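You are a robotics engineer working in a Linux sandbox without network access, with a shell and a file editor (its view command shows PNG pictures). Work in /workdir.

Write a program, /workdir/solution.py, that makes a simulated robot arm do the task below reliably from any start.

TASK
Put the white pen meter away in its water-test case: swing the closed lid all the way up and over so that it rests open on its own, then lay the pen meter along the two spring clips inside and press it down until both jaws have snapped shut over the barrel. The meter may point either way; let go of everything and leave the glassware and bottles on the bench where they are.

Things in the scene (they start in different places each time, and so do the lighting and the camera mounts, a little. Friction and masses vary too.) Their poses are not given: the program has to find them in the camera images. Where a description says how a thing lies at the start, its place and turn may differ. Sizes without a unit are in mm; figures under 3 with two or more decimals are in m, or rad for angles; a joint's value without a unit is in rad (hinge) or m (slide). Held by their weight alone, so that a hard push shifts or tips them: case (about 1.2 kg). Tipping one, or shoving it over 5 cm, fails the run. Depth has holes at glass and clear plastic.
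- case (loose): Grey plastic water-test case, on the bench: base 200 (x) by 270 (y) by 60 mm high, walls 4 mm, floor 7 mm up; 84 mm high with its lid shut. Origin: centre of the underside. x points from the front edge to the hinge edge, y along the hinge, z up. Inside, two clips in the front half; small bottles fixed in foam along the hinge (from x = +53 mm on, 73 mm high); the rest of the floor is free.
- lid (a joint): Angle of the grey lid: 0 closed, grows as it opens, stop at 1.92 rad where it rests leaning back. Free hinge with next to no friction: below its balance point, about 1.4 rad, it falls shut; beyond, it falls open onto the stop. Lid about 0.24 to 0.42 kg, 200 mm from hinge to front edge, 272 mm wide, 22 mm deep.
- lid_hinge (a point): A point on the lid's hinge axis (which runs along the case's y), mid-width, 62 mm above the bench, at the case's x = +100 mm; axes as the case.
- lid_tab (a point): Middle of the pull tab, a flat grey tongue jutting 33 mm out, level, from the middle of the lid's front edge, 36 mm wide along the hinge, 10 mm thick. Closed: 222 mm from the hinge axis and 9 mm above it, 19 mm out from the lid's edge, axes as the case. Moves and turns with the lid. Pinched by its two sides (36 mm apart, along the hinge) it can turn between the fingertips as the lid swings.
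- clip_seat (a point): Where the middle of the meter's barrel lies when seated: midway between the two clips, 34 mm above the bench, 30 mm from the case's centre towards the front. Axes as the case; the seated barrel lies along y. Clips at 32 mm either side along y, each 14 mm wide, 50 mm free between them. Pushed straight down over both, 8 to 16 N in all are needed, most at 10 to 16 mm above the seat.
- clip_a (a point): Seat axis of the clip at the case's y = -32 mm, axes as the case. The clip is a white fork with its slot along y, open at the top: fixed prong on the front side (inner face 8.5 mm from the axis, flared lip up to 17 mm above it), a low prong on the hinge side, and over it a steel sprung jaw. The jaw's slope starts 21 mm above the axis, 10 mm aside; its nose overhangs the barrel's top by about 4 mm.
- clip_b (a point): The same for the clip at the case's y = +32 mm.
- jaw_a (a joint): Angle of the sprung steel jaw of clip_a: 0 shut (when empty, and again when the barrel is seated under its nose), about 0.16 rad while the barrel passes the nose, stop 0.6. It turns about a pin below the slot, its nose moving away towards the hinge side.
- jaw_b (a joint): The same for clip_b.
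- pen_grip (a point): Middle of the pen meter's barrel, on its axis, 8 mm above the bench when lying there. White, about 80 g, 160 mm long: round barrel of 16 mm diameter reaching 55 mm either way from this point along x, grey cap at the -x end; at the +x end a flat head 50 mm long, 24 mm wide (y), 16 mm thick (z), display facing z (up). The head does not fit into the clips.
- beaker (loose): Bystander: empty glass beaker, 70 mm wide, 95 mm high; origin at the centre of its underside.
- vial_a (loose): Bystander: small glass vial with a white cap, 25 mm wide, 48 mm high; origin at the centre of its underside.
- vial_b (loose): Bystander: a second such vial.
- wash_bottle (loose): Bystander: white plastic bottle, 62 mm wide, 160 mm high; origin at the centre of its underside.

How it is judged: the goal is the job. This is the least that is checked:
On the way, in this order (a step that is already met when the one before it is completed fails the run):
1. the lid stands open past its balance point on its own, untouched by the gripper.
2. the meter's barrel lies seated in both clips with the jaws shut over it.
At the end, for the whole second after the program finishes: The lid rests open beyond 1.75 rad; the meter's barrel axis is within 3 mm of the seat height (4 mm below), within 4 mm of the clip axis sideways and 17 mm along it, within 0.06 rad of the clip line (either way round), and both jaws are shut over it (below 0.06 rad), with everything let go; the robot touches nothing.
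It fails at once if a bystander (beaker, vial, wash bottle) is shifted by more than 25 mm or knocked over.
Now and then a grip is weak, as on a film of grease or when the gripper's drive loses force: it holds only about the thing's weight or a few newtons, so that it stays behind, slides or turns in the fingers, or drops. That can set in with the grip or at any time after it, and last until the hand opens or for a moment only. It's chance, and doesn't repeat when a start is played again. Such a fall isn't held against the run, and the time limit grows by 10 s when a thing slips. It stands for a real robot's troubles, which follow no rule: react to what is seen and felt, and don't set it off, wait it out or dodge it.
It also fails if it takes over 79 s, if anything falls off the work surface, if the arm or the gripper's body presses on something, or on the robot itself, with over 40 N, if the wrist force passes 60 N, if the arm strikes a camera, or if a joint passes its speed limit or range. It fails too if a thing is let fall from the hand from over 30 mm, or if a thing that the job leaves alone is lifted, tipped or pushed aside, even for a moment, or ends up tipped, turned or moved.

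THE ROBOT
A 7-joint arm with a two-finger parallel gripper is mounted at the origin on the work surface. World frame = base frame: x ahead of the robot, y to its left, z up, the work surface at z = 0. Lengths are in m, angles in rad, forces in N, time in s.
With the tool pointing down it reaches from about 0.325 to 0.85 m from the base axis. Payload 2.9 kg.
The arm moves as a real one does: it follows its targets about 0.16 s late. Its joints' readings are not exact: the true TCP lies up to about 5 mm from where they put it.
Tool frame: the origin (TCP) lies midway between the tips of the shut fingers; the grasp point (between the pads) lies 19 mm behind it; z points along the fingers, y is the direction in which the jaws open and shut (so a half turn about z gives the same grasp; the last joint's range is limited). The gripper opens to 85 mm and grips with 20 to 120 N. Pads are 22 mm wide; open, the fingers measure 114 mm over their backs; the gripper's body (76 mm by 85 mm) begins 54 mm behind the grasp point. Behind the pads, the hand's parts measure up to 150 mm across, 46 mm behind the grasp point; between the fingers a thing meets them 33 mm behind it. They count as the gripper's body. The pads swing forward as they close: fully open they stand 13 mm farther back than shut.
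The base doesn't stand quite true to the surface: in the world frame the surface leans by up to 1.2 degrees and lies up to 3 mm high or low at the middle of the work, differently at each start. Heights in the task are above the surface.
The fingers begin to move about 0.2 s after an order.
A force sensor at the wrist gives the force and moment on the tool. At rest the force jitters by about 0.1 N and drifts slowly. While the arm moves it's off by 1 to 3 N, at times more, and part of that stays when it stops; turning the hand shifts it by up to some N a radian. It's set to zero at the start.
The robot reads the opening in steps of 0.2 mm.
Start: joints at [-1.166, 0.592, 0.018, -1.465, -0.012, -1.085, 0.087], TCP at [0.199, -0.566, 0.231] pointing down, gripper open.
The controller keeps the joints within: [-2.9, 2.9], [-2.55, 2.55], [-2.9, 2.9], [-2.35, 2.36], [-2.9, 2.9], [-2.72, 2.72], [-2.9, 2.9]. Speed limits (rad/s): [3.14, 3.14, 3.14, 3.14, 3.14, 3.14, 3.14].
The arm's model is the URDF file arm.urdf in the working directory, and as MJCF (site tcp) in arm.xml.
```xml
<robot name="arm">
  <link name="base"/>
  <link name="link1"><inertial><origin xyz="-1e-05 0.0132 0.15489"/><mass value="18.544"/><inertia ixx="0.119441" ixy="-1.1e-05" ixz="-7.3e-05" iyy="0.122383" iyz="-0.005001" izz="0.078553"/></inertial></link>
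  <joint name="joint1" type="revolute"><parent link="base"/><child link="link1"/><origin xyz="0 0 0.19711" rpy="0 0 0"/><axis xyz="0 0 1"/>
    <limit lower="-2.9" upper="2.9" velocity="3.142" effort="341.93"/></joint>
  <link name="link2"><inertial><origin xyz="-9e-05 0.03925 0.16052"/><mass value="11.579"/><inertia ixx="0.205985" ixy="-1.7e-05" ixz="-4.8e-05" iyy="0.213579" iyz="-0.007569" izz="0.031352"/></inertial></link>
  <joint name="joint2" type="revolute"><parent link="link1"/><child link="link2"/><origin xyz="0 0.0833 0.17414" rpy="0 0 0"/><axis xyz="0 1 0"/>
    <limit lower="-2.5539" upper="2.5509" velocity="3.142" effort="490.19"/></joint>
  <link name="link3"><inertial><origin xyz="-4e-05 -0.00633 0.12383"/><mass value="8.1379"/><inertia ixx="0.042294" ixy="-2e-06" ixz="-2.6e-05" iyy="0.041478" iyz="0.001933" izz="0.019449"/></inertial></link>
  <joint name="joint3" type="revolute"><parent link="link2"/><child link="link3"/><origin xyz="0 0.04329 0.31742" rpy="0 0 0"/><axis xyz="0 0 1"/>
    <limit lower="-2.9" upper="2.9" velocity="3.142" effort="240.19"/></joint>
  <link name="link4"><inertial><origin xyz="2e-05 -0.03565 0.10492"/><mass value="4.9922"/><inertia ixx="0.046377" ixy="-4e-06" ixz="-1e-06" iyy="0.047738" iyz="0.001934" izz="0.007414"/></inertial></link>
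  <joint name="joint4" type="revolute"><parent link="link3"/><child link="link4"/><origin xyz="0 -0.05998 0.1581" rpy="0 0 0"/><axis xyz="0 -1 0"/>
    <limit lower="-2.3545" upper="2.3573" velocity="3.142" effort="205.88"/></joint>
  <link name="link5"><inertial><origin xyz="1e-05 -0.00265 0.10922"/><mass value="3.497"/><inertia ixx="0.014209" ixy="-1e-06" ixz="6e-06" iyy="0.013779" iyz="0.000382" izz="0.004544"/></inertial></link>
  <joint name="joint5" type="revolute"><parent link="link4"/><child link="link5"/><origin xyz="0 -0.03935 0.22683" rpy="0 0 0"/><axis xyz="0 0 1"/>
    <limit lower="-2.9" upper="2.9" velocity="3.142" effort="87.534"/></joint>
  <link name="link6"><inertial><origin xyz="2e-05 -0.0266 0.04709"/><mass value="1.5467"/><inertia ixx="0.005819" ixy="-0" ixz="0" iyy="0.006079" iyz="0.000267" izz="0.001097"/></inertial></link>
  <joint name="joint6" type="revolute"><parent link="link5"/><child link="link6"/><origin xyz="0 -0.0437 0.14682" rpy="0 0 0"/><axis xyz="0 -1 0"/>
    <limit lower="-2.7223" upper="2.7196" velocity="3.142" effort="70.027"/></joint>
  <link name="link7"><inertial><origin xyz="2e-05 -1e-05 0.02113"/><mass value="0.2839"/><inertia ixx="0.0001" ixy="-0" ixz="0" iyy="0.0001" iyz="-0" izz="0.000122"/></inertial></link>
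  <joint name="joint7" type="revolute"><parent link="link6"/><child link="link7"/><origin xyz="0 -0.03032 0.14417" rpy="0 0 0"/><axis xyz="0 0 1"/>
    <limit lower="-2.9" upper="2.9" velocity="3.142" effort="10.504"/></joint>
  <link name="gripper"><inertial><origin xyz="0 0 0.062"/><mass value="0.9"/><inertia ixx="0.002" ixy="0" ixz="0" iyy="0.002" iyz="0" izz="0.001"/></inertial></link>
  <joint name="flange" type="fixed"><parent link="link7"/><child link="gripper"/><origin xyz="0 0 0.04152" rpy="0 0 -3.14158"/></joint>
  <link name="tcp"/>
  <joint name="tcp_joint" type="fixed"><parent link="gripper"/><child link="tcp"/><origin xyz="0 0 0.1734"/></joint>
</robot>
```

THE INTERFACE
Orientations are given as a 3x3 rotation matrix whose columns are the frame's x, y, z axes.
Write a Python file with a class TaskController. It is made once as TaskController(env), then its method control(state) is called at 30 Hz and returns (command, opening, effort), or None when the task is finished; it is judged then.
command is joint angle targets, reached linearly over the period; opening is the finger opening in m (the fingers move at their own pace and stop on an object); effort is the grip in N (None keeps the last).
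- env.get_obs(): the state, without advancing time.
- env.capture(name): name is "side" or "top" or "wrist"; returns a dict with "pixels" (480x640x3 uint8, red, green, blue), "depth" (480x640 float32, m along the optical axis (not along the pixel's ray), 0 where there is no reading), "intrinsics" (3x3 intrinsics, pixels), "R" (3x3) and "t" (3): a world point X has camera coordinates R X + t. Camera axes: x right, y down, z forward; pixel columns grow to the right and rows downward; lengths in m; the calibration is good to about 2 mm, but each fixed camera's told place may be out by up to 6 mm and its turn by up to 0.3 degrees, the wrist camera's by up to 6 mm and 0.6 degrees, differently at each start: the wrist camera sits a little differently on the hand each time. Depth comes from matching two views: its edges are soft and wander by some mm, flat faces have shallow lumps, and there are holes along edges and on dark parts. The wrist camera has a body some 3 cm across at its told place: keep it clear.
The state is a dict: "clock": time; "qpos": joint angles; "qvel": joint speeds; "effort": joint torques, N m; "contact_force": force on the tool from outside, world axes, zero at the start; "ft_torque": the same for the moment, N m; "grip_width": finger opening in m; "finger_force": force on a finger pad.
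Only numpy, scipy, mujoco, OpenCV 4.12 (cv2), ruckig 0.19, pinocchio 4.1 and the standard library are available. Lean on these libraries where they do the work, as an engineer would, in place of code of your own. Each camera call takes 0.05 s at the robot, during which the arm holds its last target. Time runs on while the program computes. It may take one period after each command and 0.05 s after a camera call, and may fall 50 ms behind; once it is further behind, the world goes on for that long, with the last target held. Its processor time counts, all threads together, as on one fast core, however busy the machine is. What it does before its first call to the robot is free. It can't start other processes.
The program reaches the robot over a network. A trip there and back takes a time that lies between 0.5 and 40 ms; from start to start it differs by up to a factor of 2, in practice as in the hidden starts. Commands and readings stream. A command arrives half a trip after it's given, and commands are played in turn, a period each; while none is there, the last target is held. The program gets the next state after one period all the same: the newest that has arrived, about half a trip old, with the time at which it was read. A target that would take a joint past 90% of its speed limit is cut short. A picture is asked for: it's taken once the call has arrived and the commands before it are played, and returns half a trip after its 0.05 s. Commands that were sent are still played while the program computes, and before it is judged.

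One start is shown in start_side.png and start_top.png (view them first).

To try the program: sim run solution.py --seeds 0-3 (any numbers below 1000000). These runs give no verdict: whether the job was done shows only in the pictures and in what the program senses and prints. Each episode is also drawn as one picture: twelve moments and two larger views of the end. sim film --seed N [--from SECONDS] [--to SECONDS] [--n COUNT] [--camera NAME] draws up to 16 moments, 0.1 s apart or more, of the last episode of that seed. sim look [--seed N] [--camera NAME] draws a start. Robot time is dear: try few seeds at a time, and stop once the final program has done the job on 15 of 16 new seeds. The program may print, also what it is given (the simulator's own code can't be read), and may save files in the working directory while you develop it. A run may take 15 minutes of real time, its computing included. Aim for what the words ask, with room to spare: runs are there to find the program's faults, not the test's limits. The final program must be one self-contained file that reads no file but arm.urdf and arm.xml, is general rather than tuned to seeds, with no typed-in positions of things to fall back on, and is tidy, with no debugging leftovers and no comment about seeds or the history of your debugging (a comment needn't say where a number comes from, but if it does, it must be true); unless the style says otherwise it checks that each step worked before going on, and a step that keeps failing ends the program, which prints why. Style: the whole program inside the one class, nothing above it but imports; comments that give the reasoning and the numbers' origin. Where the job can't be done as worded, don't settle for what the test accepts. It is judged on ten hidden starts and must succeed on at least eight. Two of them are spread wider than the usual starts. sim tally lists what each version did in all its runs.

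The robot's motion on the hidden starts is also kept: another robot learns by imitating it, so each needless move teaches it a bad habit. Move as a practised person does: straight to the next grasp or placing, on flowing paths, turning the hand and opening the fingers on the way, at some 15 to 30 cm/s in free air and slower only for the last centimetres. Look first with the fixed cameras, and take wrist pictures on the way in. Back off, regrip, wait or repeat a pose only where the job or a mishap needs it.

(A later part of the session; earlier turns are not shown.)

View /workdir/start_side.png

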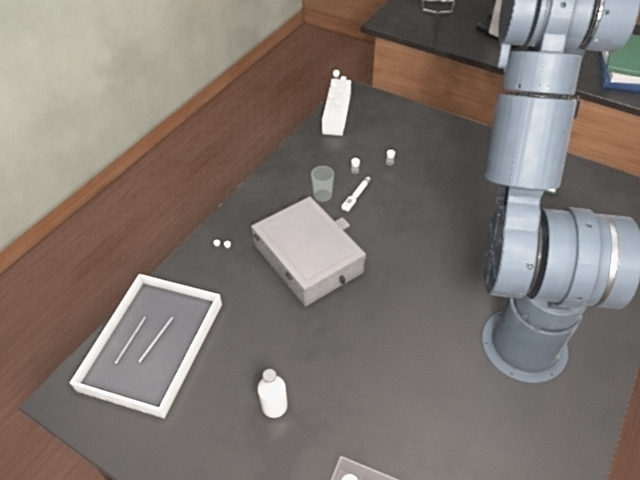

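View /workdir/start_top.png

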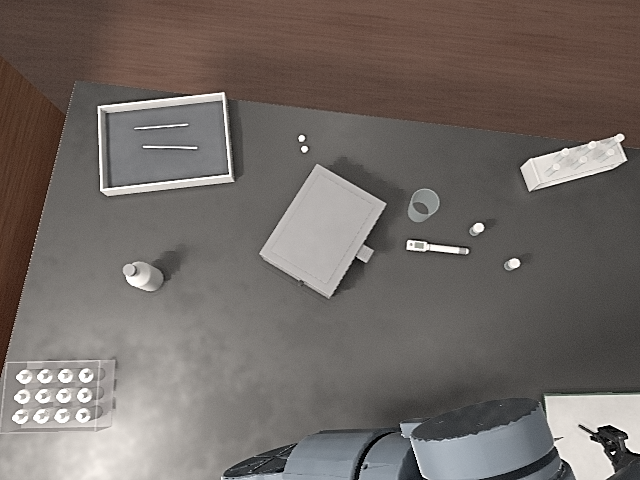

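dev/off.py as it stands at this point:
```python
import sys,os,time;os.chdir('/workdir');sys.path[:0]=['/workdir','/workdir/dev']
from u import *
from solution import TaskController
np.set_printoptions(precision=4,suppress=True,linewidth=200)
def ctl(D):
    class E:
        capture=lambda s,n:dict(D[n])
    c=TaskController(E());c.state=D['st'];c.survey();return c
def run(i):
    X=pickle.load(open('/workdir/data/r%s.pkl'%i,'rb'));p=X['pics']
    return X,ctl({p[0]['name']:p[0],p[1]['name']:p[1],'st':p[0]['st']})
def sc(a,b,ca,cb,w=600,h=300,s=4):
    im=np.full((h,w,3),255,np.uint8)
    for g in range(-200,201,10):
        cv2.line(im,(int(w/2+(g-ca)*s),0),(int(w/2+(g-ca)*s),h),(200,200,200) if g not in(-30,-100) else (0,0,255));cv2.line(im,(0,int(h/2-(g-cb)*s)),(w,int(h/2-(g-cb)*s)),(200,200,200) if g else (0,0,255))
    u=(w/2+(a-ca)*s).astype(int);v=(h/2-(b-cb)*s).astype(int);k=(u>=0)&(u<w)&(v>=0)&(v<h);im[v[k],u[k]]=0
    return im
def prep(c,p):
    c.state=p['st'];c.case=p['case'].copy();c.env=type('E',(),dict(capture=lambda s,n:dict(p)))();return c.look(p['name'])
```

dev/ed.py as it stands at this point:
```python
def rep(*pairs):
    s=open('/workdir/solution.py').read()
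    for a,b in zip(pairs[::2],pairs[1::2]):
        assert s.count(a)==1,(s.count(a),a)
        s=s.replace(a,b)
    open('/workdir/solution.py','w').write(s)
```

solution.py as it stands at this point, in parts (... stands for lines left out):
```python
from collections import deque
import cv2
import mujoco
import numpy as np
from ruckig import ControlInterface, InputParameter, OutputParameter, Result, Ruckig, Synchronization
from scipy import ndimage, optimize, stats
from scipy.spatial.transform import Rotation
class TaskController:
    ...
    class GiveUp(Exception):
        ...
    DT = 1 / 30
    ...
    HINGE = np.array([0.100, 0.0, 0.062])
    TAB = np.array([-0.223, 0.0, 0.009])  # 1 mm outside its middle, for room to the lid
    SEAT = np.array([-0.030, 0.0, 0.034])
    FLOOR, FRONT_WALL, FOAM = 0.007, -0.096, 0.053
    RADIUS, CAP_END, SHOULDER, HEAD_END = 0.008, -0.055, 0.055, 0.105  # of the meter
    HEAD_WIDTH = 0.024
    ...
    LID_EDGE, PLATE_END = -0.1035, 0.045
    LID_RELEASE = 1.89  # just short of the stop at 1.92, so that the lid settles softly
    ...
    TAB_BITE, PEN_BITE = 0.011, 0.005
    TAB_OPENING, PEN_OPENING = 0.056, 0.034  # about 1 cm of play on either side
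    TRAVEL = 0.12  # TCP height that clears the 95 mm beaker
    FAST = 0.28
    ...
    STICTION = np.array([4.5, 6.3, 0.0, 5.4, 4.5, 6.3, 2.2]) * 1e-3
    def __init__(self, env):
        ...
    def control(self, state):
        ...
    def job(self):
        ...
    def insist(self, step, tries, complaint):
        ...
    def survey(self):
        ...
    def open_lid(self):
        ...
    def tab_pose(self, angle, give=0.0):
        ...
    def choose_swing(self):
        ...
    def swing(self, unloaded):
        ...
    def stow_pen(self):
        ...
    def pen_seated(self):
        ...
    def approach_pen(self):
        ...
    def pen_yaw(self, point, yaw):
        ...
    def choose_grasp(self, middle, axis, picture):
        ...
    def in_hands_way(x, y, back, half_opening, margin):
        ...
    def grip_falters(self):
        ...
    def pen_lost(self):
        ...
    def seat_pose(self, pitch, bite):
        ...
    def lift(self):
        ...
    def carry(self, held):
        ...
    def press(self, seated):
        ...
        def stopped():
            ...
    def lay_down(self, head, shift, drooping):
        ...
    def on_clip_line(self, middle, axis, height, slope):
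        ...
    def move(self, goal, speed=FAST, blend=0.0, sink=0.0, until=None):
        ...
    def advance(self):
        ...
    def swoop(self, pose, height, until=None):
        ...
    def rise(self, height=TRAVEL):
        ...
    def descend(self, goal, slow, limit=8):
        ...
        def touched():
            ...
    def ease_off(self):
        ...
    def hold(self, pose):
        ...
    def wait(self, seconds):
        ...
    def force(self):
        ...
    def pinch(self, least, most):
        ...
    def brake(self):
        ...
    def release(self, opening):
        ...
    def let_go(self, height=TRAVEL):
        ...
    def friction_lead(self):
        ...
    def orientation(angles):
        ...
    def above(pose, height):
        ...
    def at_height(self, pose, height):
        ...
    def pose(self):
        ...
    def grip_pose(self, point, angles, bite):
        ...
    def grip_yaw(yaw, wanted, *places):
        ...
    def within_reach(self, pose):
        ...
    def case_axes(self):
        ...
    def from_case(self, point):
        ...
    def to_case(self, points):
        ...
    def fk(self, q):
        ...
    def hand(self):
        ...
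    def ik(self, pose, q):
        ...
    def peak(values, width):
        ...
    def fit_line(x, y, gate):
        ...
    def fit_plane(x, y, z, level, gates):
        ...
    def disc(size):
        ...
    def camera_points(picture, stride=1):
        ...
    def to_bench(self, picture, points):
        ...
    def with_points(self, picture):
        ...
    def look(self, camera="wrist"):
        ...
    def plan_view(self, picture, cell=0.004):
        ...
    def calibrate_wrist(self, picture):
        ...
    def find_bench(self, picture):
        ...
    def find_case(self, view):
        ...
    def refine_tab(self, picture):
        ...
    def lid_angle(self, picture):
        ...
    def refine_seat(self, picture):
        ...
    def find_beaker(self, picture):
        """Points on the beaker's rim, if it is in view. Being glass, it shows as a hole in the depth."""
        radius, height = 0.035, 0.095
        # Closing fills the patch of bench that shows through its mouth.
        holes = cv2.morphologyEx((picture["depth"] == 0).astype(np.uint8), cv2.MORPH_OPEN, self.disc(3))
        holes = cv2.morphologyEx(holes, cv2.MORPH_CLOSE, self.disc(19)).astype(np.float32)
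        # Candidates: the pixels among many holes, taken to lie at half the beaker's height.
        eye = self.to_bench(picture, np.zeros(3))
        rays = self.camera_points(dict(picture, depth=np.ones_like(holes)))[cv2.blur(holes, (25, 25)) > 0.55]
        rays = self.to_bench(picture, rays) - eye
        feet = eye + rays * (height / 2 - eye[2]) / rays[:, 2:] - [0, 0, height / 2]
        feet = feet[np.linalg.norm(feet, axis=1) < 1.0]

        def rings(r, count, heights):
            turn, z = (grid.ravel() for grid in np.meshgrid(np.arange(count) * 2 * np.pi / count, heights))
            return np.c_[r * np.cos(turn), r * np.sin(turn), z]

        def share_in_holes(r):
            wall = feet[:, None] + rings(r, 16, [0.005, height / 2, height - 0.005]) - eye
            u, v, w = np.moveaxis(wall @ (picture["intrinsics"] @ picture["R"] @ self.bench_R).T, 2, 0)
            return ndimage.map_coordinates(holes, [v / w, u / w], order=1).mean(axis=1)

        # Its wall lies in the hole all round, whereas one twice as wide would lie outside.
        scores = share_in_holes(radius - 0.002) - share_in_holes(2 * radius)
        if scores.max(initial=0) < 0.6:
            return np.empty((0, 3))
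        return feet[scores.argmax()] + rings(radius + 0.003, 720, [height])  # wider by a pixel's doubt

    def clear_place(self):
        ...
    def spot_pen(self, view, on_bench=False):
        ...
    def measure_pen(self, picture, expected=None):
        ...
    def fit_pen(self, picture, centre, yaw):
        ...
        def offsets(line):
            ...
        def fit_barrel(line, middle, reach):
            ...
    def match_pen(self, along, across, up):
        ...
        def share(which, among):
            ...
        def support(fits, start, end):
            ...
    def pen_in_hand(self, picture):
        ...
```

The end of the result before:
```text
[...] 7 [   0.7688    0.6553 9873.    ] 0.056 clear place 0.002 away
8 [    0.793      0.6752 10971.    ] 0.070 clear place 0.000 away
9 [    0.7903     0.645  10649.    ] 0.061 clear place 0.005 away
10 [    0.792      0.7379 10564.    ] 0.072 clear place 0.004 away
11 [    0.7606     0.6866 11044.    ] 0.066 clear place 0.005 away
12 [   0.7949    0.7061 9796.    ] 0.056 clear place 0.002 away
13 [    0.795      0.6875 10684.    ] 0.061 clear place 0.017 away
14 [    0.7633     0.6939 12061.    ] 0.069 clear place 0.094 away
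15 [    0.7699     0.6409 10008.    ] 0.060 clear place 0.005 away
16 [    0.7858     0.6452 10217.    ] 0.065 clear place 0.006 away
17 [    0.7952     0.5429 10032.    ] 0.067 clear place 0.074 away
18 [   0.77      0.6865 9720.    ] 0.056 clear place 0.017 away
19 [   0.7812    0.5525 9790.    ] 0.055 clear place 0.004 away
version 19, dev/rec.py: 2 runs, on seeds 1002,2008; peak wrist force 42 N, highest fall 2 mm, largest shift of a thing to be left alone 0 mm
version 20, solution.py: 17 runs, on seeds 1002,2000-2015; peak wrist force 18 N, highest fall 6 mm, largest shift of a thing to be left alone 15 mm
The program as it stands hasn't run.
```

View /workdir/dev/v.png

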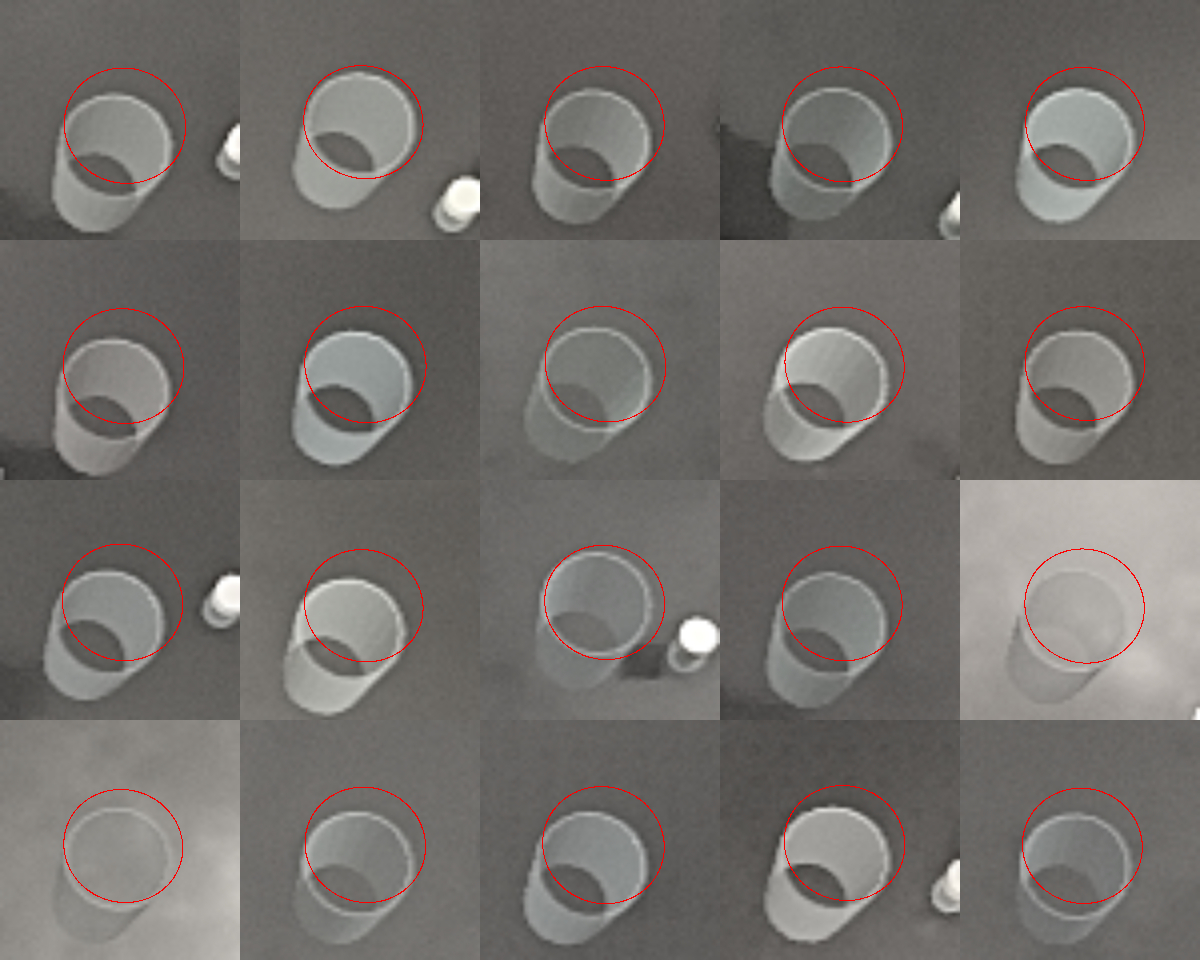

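```bash
cd /workdir; python - <<'E'
import sys;sys.path.insert(0,'dev')
from off import *
T=[]
for i,xy in((0,(.7423,-.1753)),(2,(.7089,-.1804)),(12,(.7467,-.1784)),(19,(.6979,-.1326))):
    D=load(i);c=ctl(D);p=D['top'];a=np.linspace(0,6.3,60);ring=lambda z:np.c_[xy[0]+.035*np.cos(a),xy[1]+.035*np.sin(a),a*0+z]
    pr=lambda X:(lambda u:u[:,:2]/u[:,2:])(((X@c.bench_R.T+c.bench_p)@p['R'].T+p['t'])@p['intrinsics'].T)
    o=pr(ring(.05)).mean(0).astype(int)-30;col=[]
    for src in(p['pixels'][:,:,::-1],np.dstack([(p['depth']>0)*200]*3).astype(np.uint8)):
        im=cv2.resize(src[o[1]:o[1]+60,o[0]:o[0]+60],None,fx=6,fy=6,interpolation=0)
        for z in(0,.095):cv2.polylines(im,[((pr(ring(z))-o+.5)*6).astype(np.int32)],True,(0,0,255))
        col.append(im)
    T.append(np.vstack(col))
cv2.imwrite('dev/v.png',np.hstack(T))
E
```

View /workdir/dev/v.png

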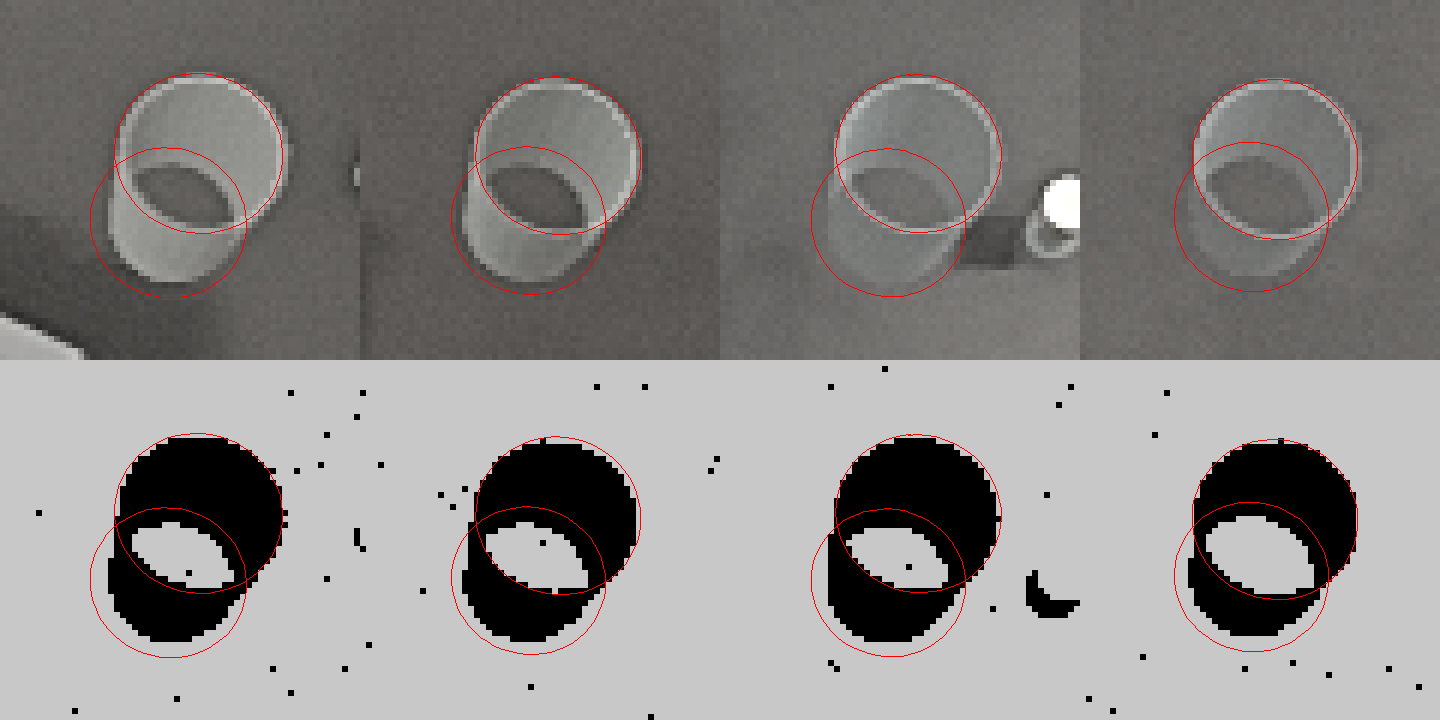

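```bash
cd /workdir; python - <<'E'
import sys;sys.path.insert(0,'dev')
from ed import rep
rep('''        # Closing fills the patch of bench that shows through its mouth.
        holes = cv2.morphologyEx((picture["depth"] == 0).astype(np.uint8), cv2.MORPH_OPEN, self.disc(3))
        holes = cv2.morphologyEx(holes, cv2.MORPH_CLOSE, self.disc(19)).astype(np.float32)
''','''        holes = (picture["depth"] == 0).astype(np.float32)
''',"(25, 25)) > 0.55]","(25, 25)) > 0.35]",
"        radius, height = 0.035, 0.095\n","        radius, height, taper = 0.035, 0.095, 0.006  # the taper to its foot is measured in pictures\n",
'''            return np.c_[r * np.cos(turn)''','''            r = r - taper * (1 - z / height)
            return np.c_[r * np.cos(turn)''')
from off import *
src=open('solution.py').read().replace("        if scores.max(initial=0) < 0.6:","        self.sc=scores.max(),scores[np.linalg.norm(feet-feet[scores.argmax()],axis=1)>.06].max(initial=0),len(feet)\n        if scores.max(initial=0) < 0.6:")
import off;ns={};exec(src,ns);off.TaskController=ns['TaskController'];T=[];S=[]
for i in range(20):
    D=load(i);c=ctl(D);p=D['top']
    pr=lambda X:(lambda u:u[:,:2]/u[:,2:])(((X@c.bench_R.T+c.bench_p)@p['R'].T+p['t'])@p['intrinsics'].T)
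    u=pr(c.beaker_rim);o=u.mean(0).astype(int)-30;S.append(c.sc)
    im=cv2.resize(p['pixels'][o[1]:o[1]+60,o[0]:o[0]+60,::-1],None,fx=4,fy=4);cv2.polylines(im,[((u-o+.5)*4).astype(np.int32)],True,(0,0,255));T.append(im)
print(np.min(S,0),np.max(S,0))
cv2.imwrite('dev/v.png',np.vstack([np.hstack(T[i:i+5]) for i in range(0,20,5)]))
E
awk 'length>120{print FNR": "length}' solution.py; sed -n 1,64p solution.py
```

View /workdir/dev/v.png

```text
[   0.8523    0.5766 6446.    ] [   0.9249    0.6221 9356.    ]
from collections import deque

import cv2
import mujoco
import numpy as np
from ruckig import ControlInterface, InputParameter, OutputParameter, Result, Ruckig, Synchronization
from scipy import ndimage, optimize, stats
from scipy.spatial.transform import Rotation


class TaskController:
    """Opens the water-test case by its tab and presses the pen meter into its clips.

    The job is a generator that yields once per control period. The top camera gives the
    first aim (good to about 1 cm); a wrist picture on the way in refines each target.

    Everything is planned in the bench frame: the world frame, tilted onto the measured
    bench. A pose is (x, y, z, yaw, pitch, roll) of the TCP, pointing down at zero angles.
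    The case's pose is (x, y, z, yaw). Units are m, rad, N and s.
    """

    class GiveUp(Exception):
        """A step cannot be done; the message says why."""

    DT = 1 / 30

    # From the task's description, in the case's frame (the tab: from the hinge, lid shut).
    HINGE = np.array([0.100, 0.0, 0.062])
    TAB = np.array([-0.223, 0.0, 0.009])  # 1 mm outside its middle, for room to the lid
    SEAT = np.array([-0.030, 0.0, 0.034])
    FLOOR, FRONT_WALL, FOAM = 0.007, -0.096, 0.053
    RADIUS, CAP_END, SHOULDER, HEAD_END = 0.008, -0.055, 0.055, 0.105  # of the meter
    HEAD_WIDTH = 0.024
    # Measured in wrist pictures: x of the shut lid's edge, |y| of the clip plate's ends.
    LID_EDGE, PLATE_END = -0.1035, 0.045

    LID_RELEASE = 1.89  # just short of the stop at 1.92, so that the lid settles softly
    # Bite: how far the TCP goes past the gripped point. At 11 mm the pads' corners clear
    # the lid's edge as the tab turns; at 5 mm the tips stay 3 mm above the bench.
    TAB_BITE, PEN_BITE = 0.011, 0.005
    TAB_OPENING, PEN_OPENING = 0.056, 0.034  # about 1 cm of play on either side
    TRAVEL = 0.12  # TCP height that clears the 95 mm beaker
    FAST = 0.28

    # Joint friction over servo gain, as an angle: a little under the values fitted to the
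    # arm's response in free air, so that it is not overcompensated.
    STICTION = np.array([4.5, 6.3, 0.0, 5.4, 4.5, 6.3, 2.2]) * 1e-3

    def __init__(self, env):
        cv2.setNumThreads(1)
        self.env = env
        self.model = mujoco.MjModel.from_xml_path("arm.xml")
        self.data = mujoco.MjData(self.model)
        self.otg, self.plan, self.next = Ruckig(6, self.DT), InputParameter(6), OutputParameter(6)
        self.plan.max_velocity = [self.FAST] * 3 + [1.5] * 3
        self.plan.max_acceleration = [0.9] * 3 + [4.0] * 3
        self.plan.max_jerk = [6.0] * 3 + [25.0] * 3
        self.plan.synchronization = Synchronization.Phase
        self.bench_R, self.bench_p = np.eye(3), np.zeros(3)
        self.opening, self.effort = 0.085, 20.0
        self.direction, self.absorbed = np.zeros(7), np.zeros(7)
        self.forces = deque(maxlen=6)
        self.pen = None  # (barrel's middle, axis towards the head, picture), while up to date
        self.script = self.job()
```

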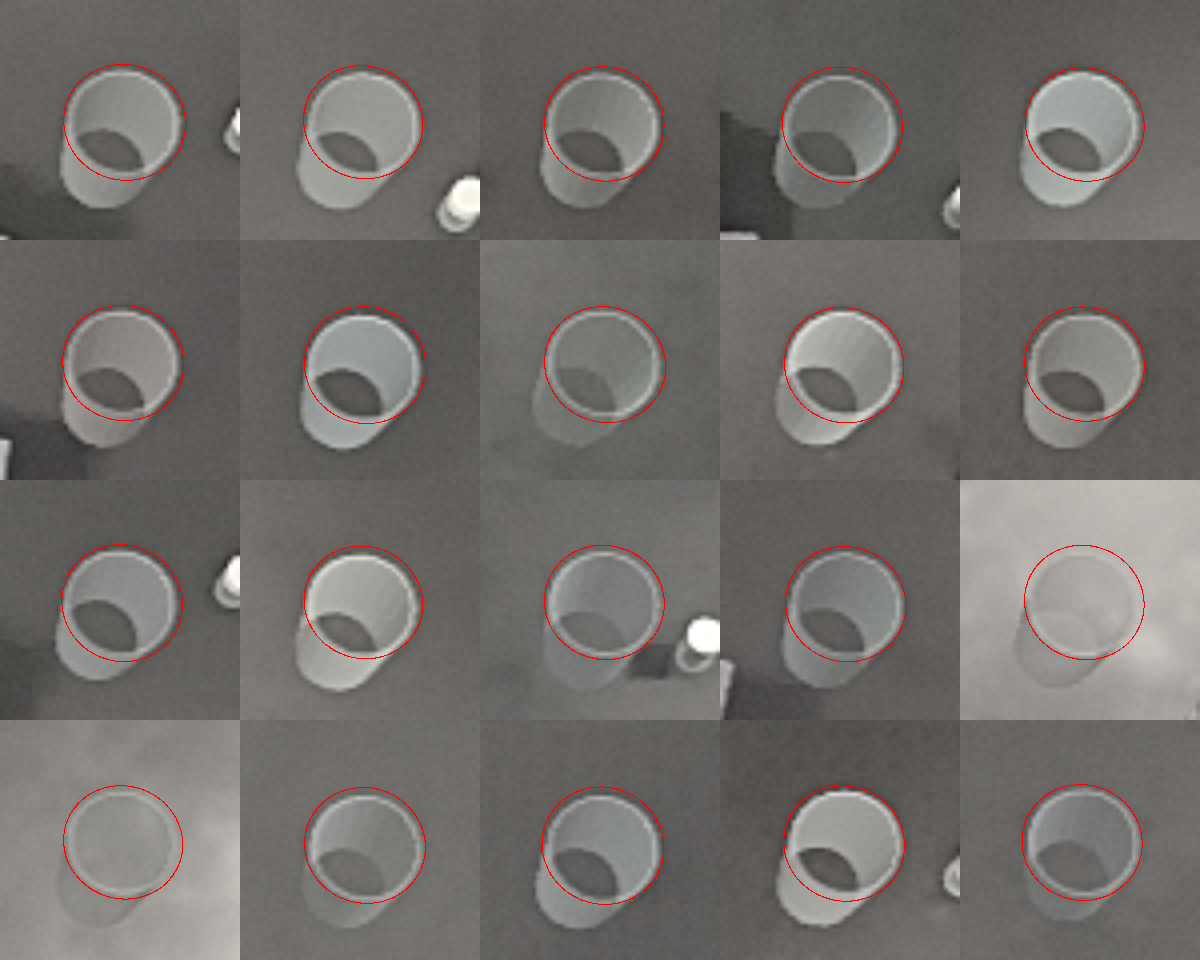

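```bash
cd /workdir; python - <<'E'
import sys;sys.path.insert(0,'dev')
from ed import rep
rep("scores.max(initial=0) < 0.6:","scores.max(initial=0) < 0.68:  # the beaker scores over 0.8, other holes about 0.6","(25, 25)) > 0.35]","(25, 25)) > 0.3]","(good to about 1 cm)","(good to 1 or 2 cm)")
E
f(){ sim run solution.py --seeds $1 | sed 's/(forces smoothed.*limit)//' | grep -v -e printed: -e drawn; sim tally | tail -1; }; f 2008; f 3000-3007
```

```text
seed 2008: ran (23.85 s, 0.09 s of it while the program computed)
  peaks : {'wrist_N': 9.84, 'joint_speed': 0.37}
    15.2 s: the meter lay where its middle could not be gripped.
    Done: the lid rests open and the meter is seated.
1 run
version 21, solution.py as it stands: 1 runs, on seeds 2008; peak wrist force 10 N, highest fall 2 mm, largest shift of a thing to be left alone 0 mm
seed 3000: ran (22.94 s, 0.11 s of it while the program computed)
  peaks : {'wrist_N': 9.04, 'joint_speed': 0.26}
    14.1 s: the meter slipped out of the fingers.
    Done: the lid rests open and the meter is seated.
seed 3001: ran (18.1 s, 0.12 s of it while the program computed)
  peaks : {'wrist_N': 15.41, 'joint_speed': 0.34}
    Done: the lid rests open and the meter is seated.
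seed 3002: ran (16.57 s, 0.11 s of it while the program computed)
  peaks : {'wrist_N': 9.9, 'joint_speed': 0.34}
    Done: the lid rests open and the meter is seated.
seed 3003: ran (19.35 s, 0.1 s of it while the program computed)
  peaks : {'wrist_N': 9.22, 'joint_speed': 0.26}
    Done: the lid rests open and the meter is seated.
seed 3004: ran (17.54 s, 0.06 s of it while the program computed)
  peaks : {'wrist_N': 13.84, 'joint_speed': 0.31}
    Done: the lid rests open and the meter is seated.
seed 3005: ran (18.67 s, 0.08 s of it while the program computed)
  peaks : {'wrist_N': 11.3, 'joint_speed': 0.4}
    Done: the lid rests open and the meter is seated.
seed 3006: ran (19.1 s, 0.1 s of it while the program computed)
  peaks : {'wrist_N': 11.41, 'joint_speed': 0.26}
    Done: the lid rests open and the meter is seated.
seed 3007: ran (17.51 s, 0.12 s of it while the program computed)
  peaks : {'wrist_N': 10.16, 'joint_speed': 0.47}
    Done: the lid rests open and the meter is seated.
8 run
version 21, solution.py as it stands: 9 runs, on seeds 2008,3000-3007; peak wrist force 15 N, highest fall 18 mm, largest shift of a thing to be left alone 0 mm
```

```bash
cd /workdir; sim tally | tail -1 | grep -q 3015 || sim run solution.py --seeds 3008-3015 | sed 's/(forces smoothed.*limit)//' | grep -v -e printed: -e drawn; sim tally | tail -1
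python - <<'E'
import cv2,glob,numpy as np
W=[]
for s in range(3000,3016):
    im=cv2.imread(glob.glob('pics/film_*_%d.png'%s)[0]);w=np.hstack([im[675:,200:400],im[675:,690:970]])
    cv2.putText(w,str(s),(5,25),0,.8,(0,0,255),2);W.append(w)
cv2.imwrite('dev/a.png',np.vstack([np.hstack(W[i:i+4]) for i in range(0,16,4)]))
E
a=$(sim film --seed 3000 --from 12.6 --to 14.0 --n 8 --camera wrist | awk '{print $2}'); cp $a dev/b.png; grep -n -i -e seed -e debug -e "open(" -e "print(" solution.py
```

View /workdir/dev/a.png

View /workdir/dev/b.png

```text
seed 3008: ran (19.91 s, 0.11 s of it while the program computed)
  peaks : {'wrist_N': 11.26, 'joint_speed': 0.23}
    Done: the lid rests open and the meter is seated.
seed 3009: ran (17.27 s, 0.13 s of it while the program computed)
  peaks : {'wrist_N': 10.89, 'joint_speed': 0.49}
    Done: the lid rests open and the meter is seated.
seed 3010: ran (17.31 s, 0.11 s of it while the program computed)
  peaks : {'wrist_N': 11.3, 'joint_speed': 0.29}
    Done: the lid rests open and the meter is seated.
seed 3011: ran (18.87 s, 0.12 s of it while the program computed)
  peaks : {'wrist_N': 10.75, 'joint_speed': 0.22}
    Done: the lid rests open and the meter is seated.
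seed 3012: ran (22.61 s, 0.09 s of it while the program computed)
  peaks : {'wrist_N': 10.04, 'joint_speed': 0.38}
    13.9 s: the meter slipped out of the fingers.
    Done: the lid rests open and the meter is seated.
seed 3013: ran (17.77 s, 0.11 s of it while the program computed)
  peaks : {'wrist_N': 9.91, 'joint_speed': 0.42}
    Done: the lid rests open and the meter is seated.
seed 3014: ran (16.63 s, 0.12 s of it while the program computed)
  peaks : {'wrist_N': 16.06, 'joint_speed': 0.37}
    Done: the lid rests open and the meter is seated.
seed 3015: ran (17.78 s, 0.08 s of it while the program computed)
  peaks : {'wrist_N': 9.83, 'joint_speed': 0.25}
    Done: the lid rests open and the meter is seated.
8 run
version 21, solution.py as it stands: 17 runs, on seeds 2008,3000-3015; peak wrist force 16 N, highest fall 18 mm, largest shift of a thing to be left alone 0 mm
74:            print(f"Giving up: {reason}.")
84:        print("Done: the lid rests open and the meter is seated.")
92:            print(f"{self.state['clock']:.1f} s: {trouble}.")
```

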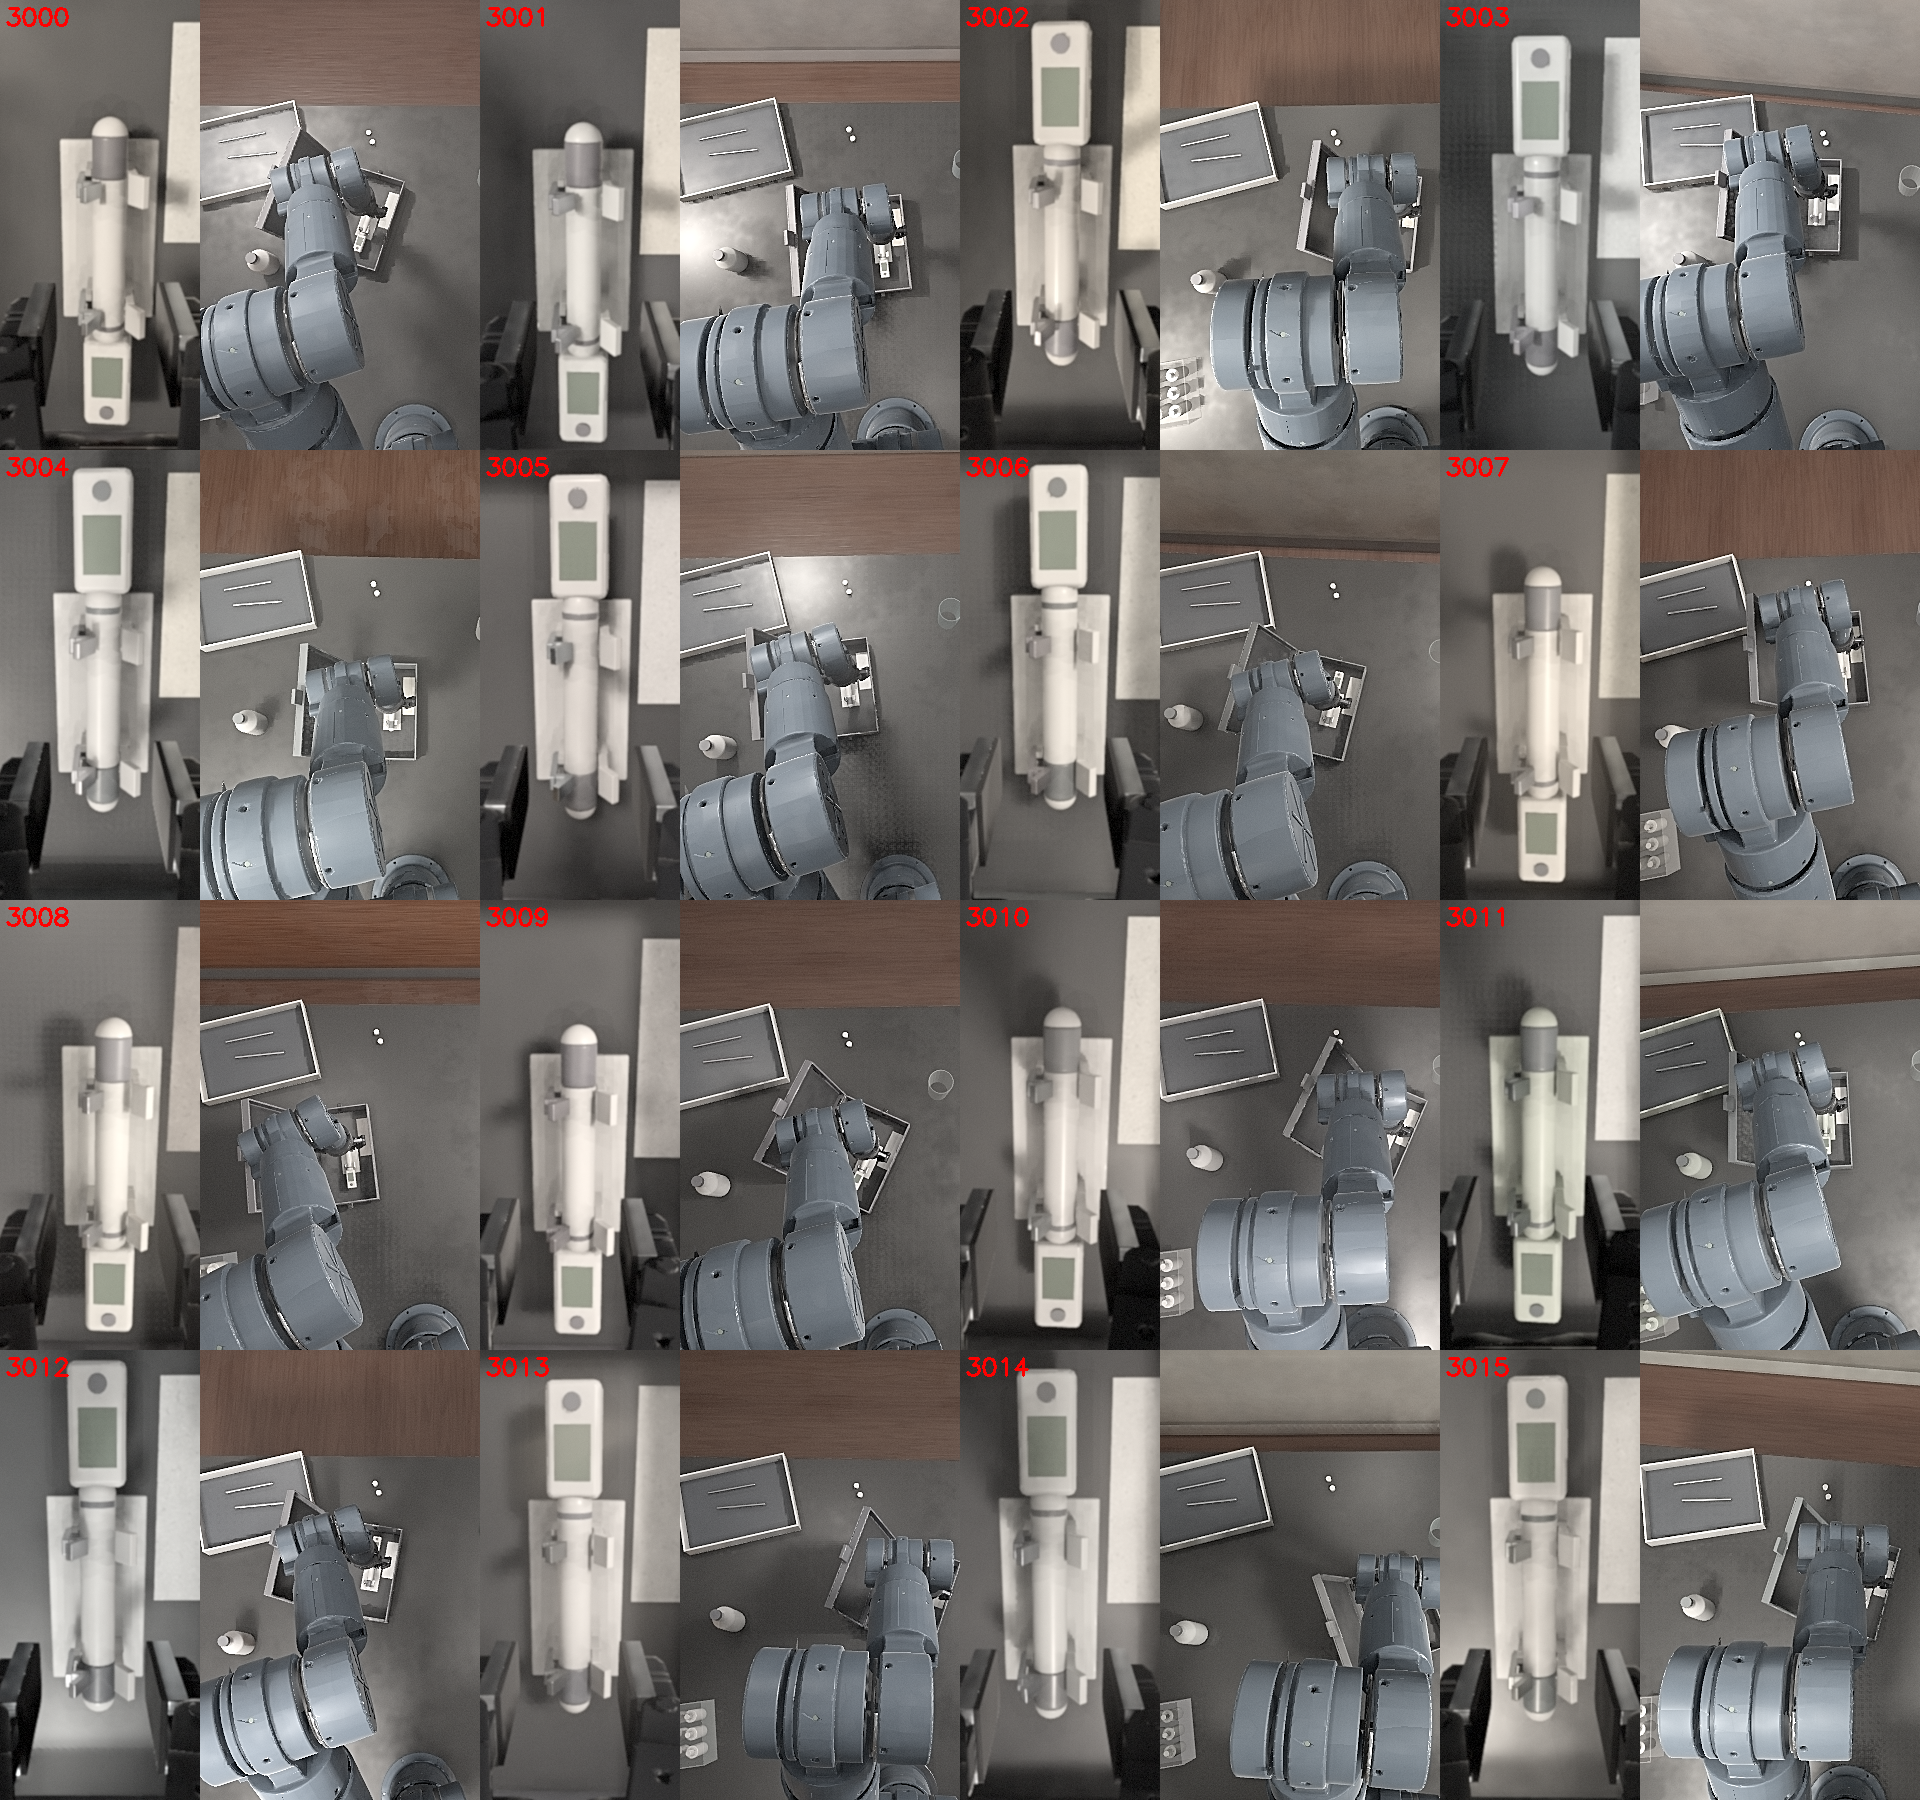

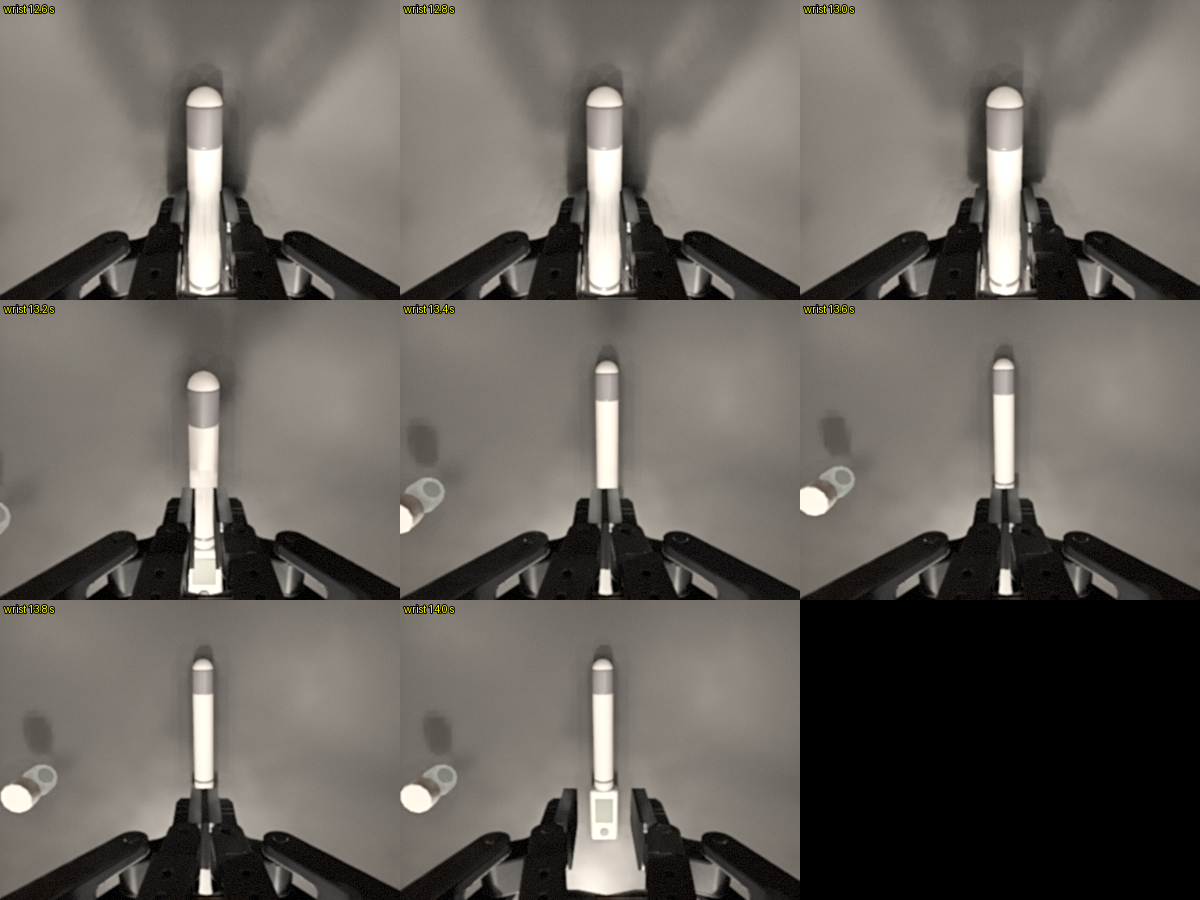

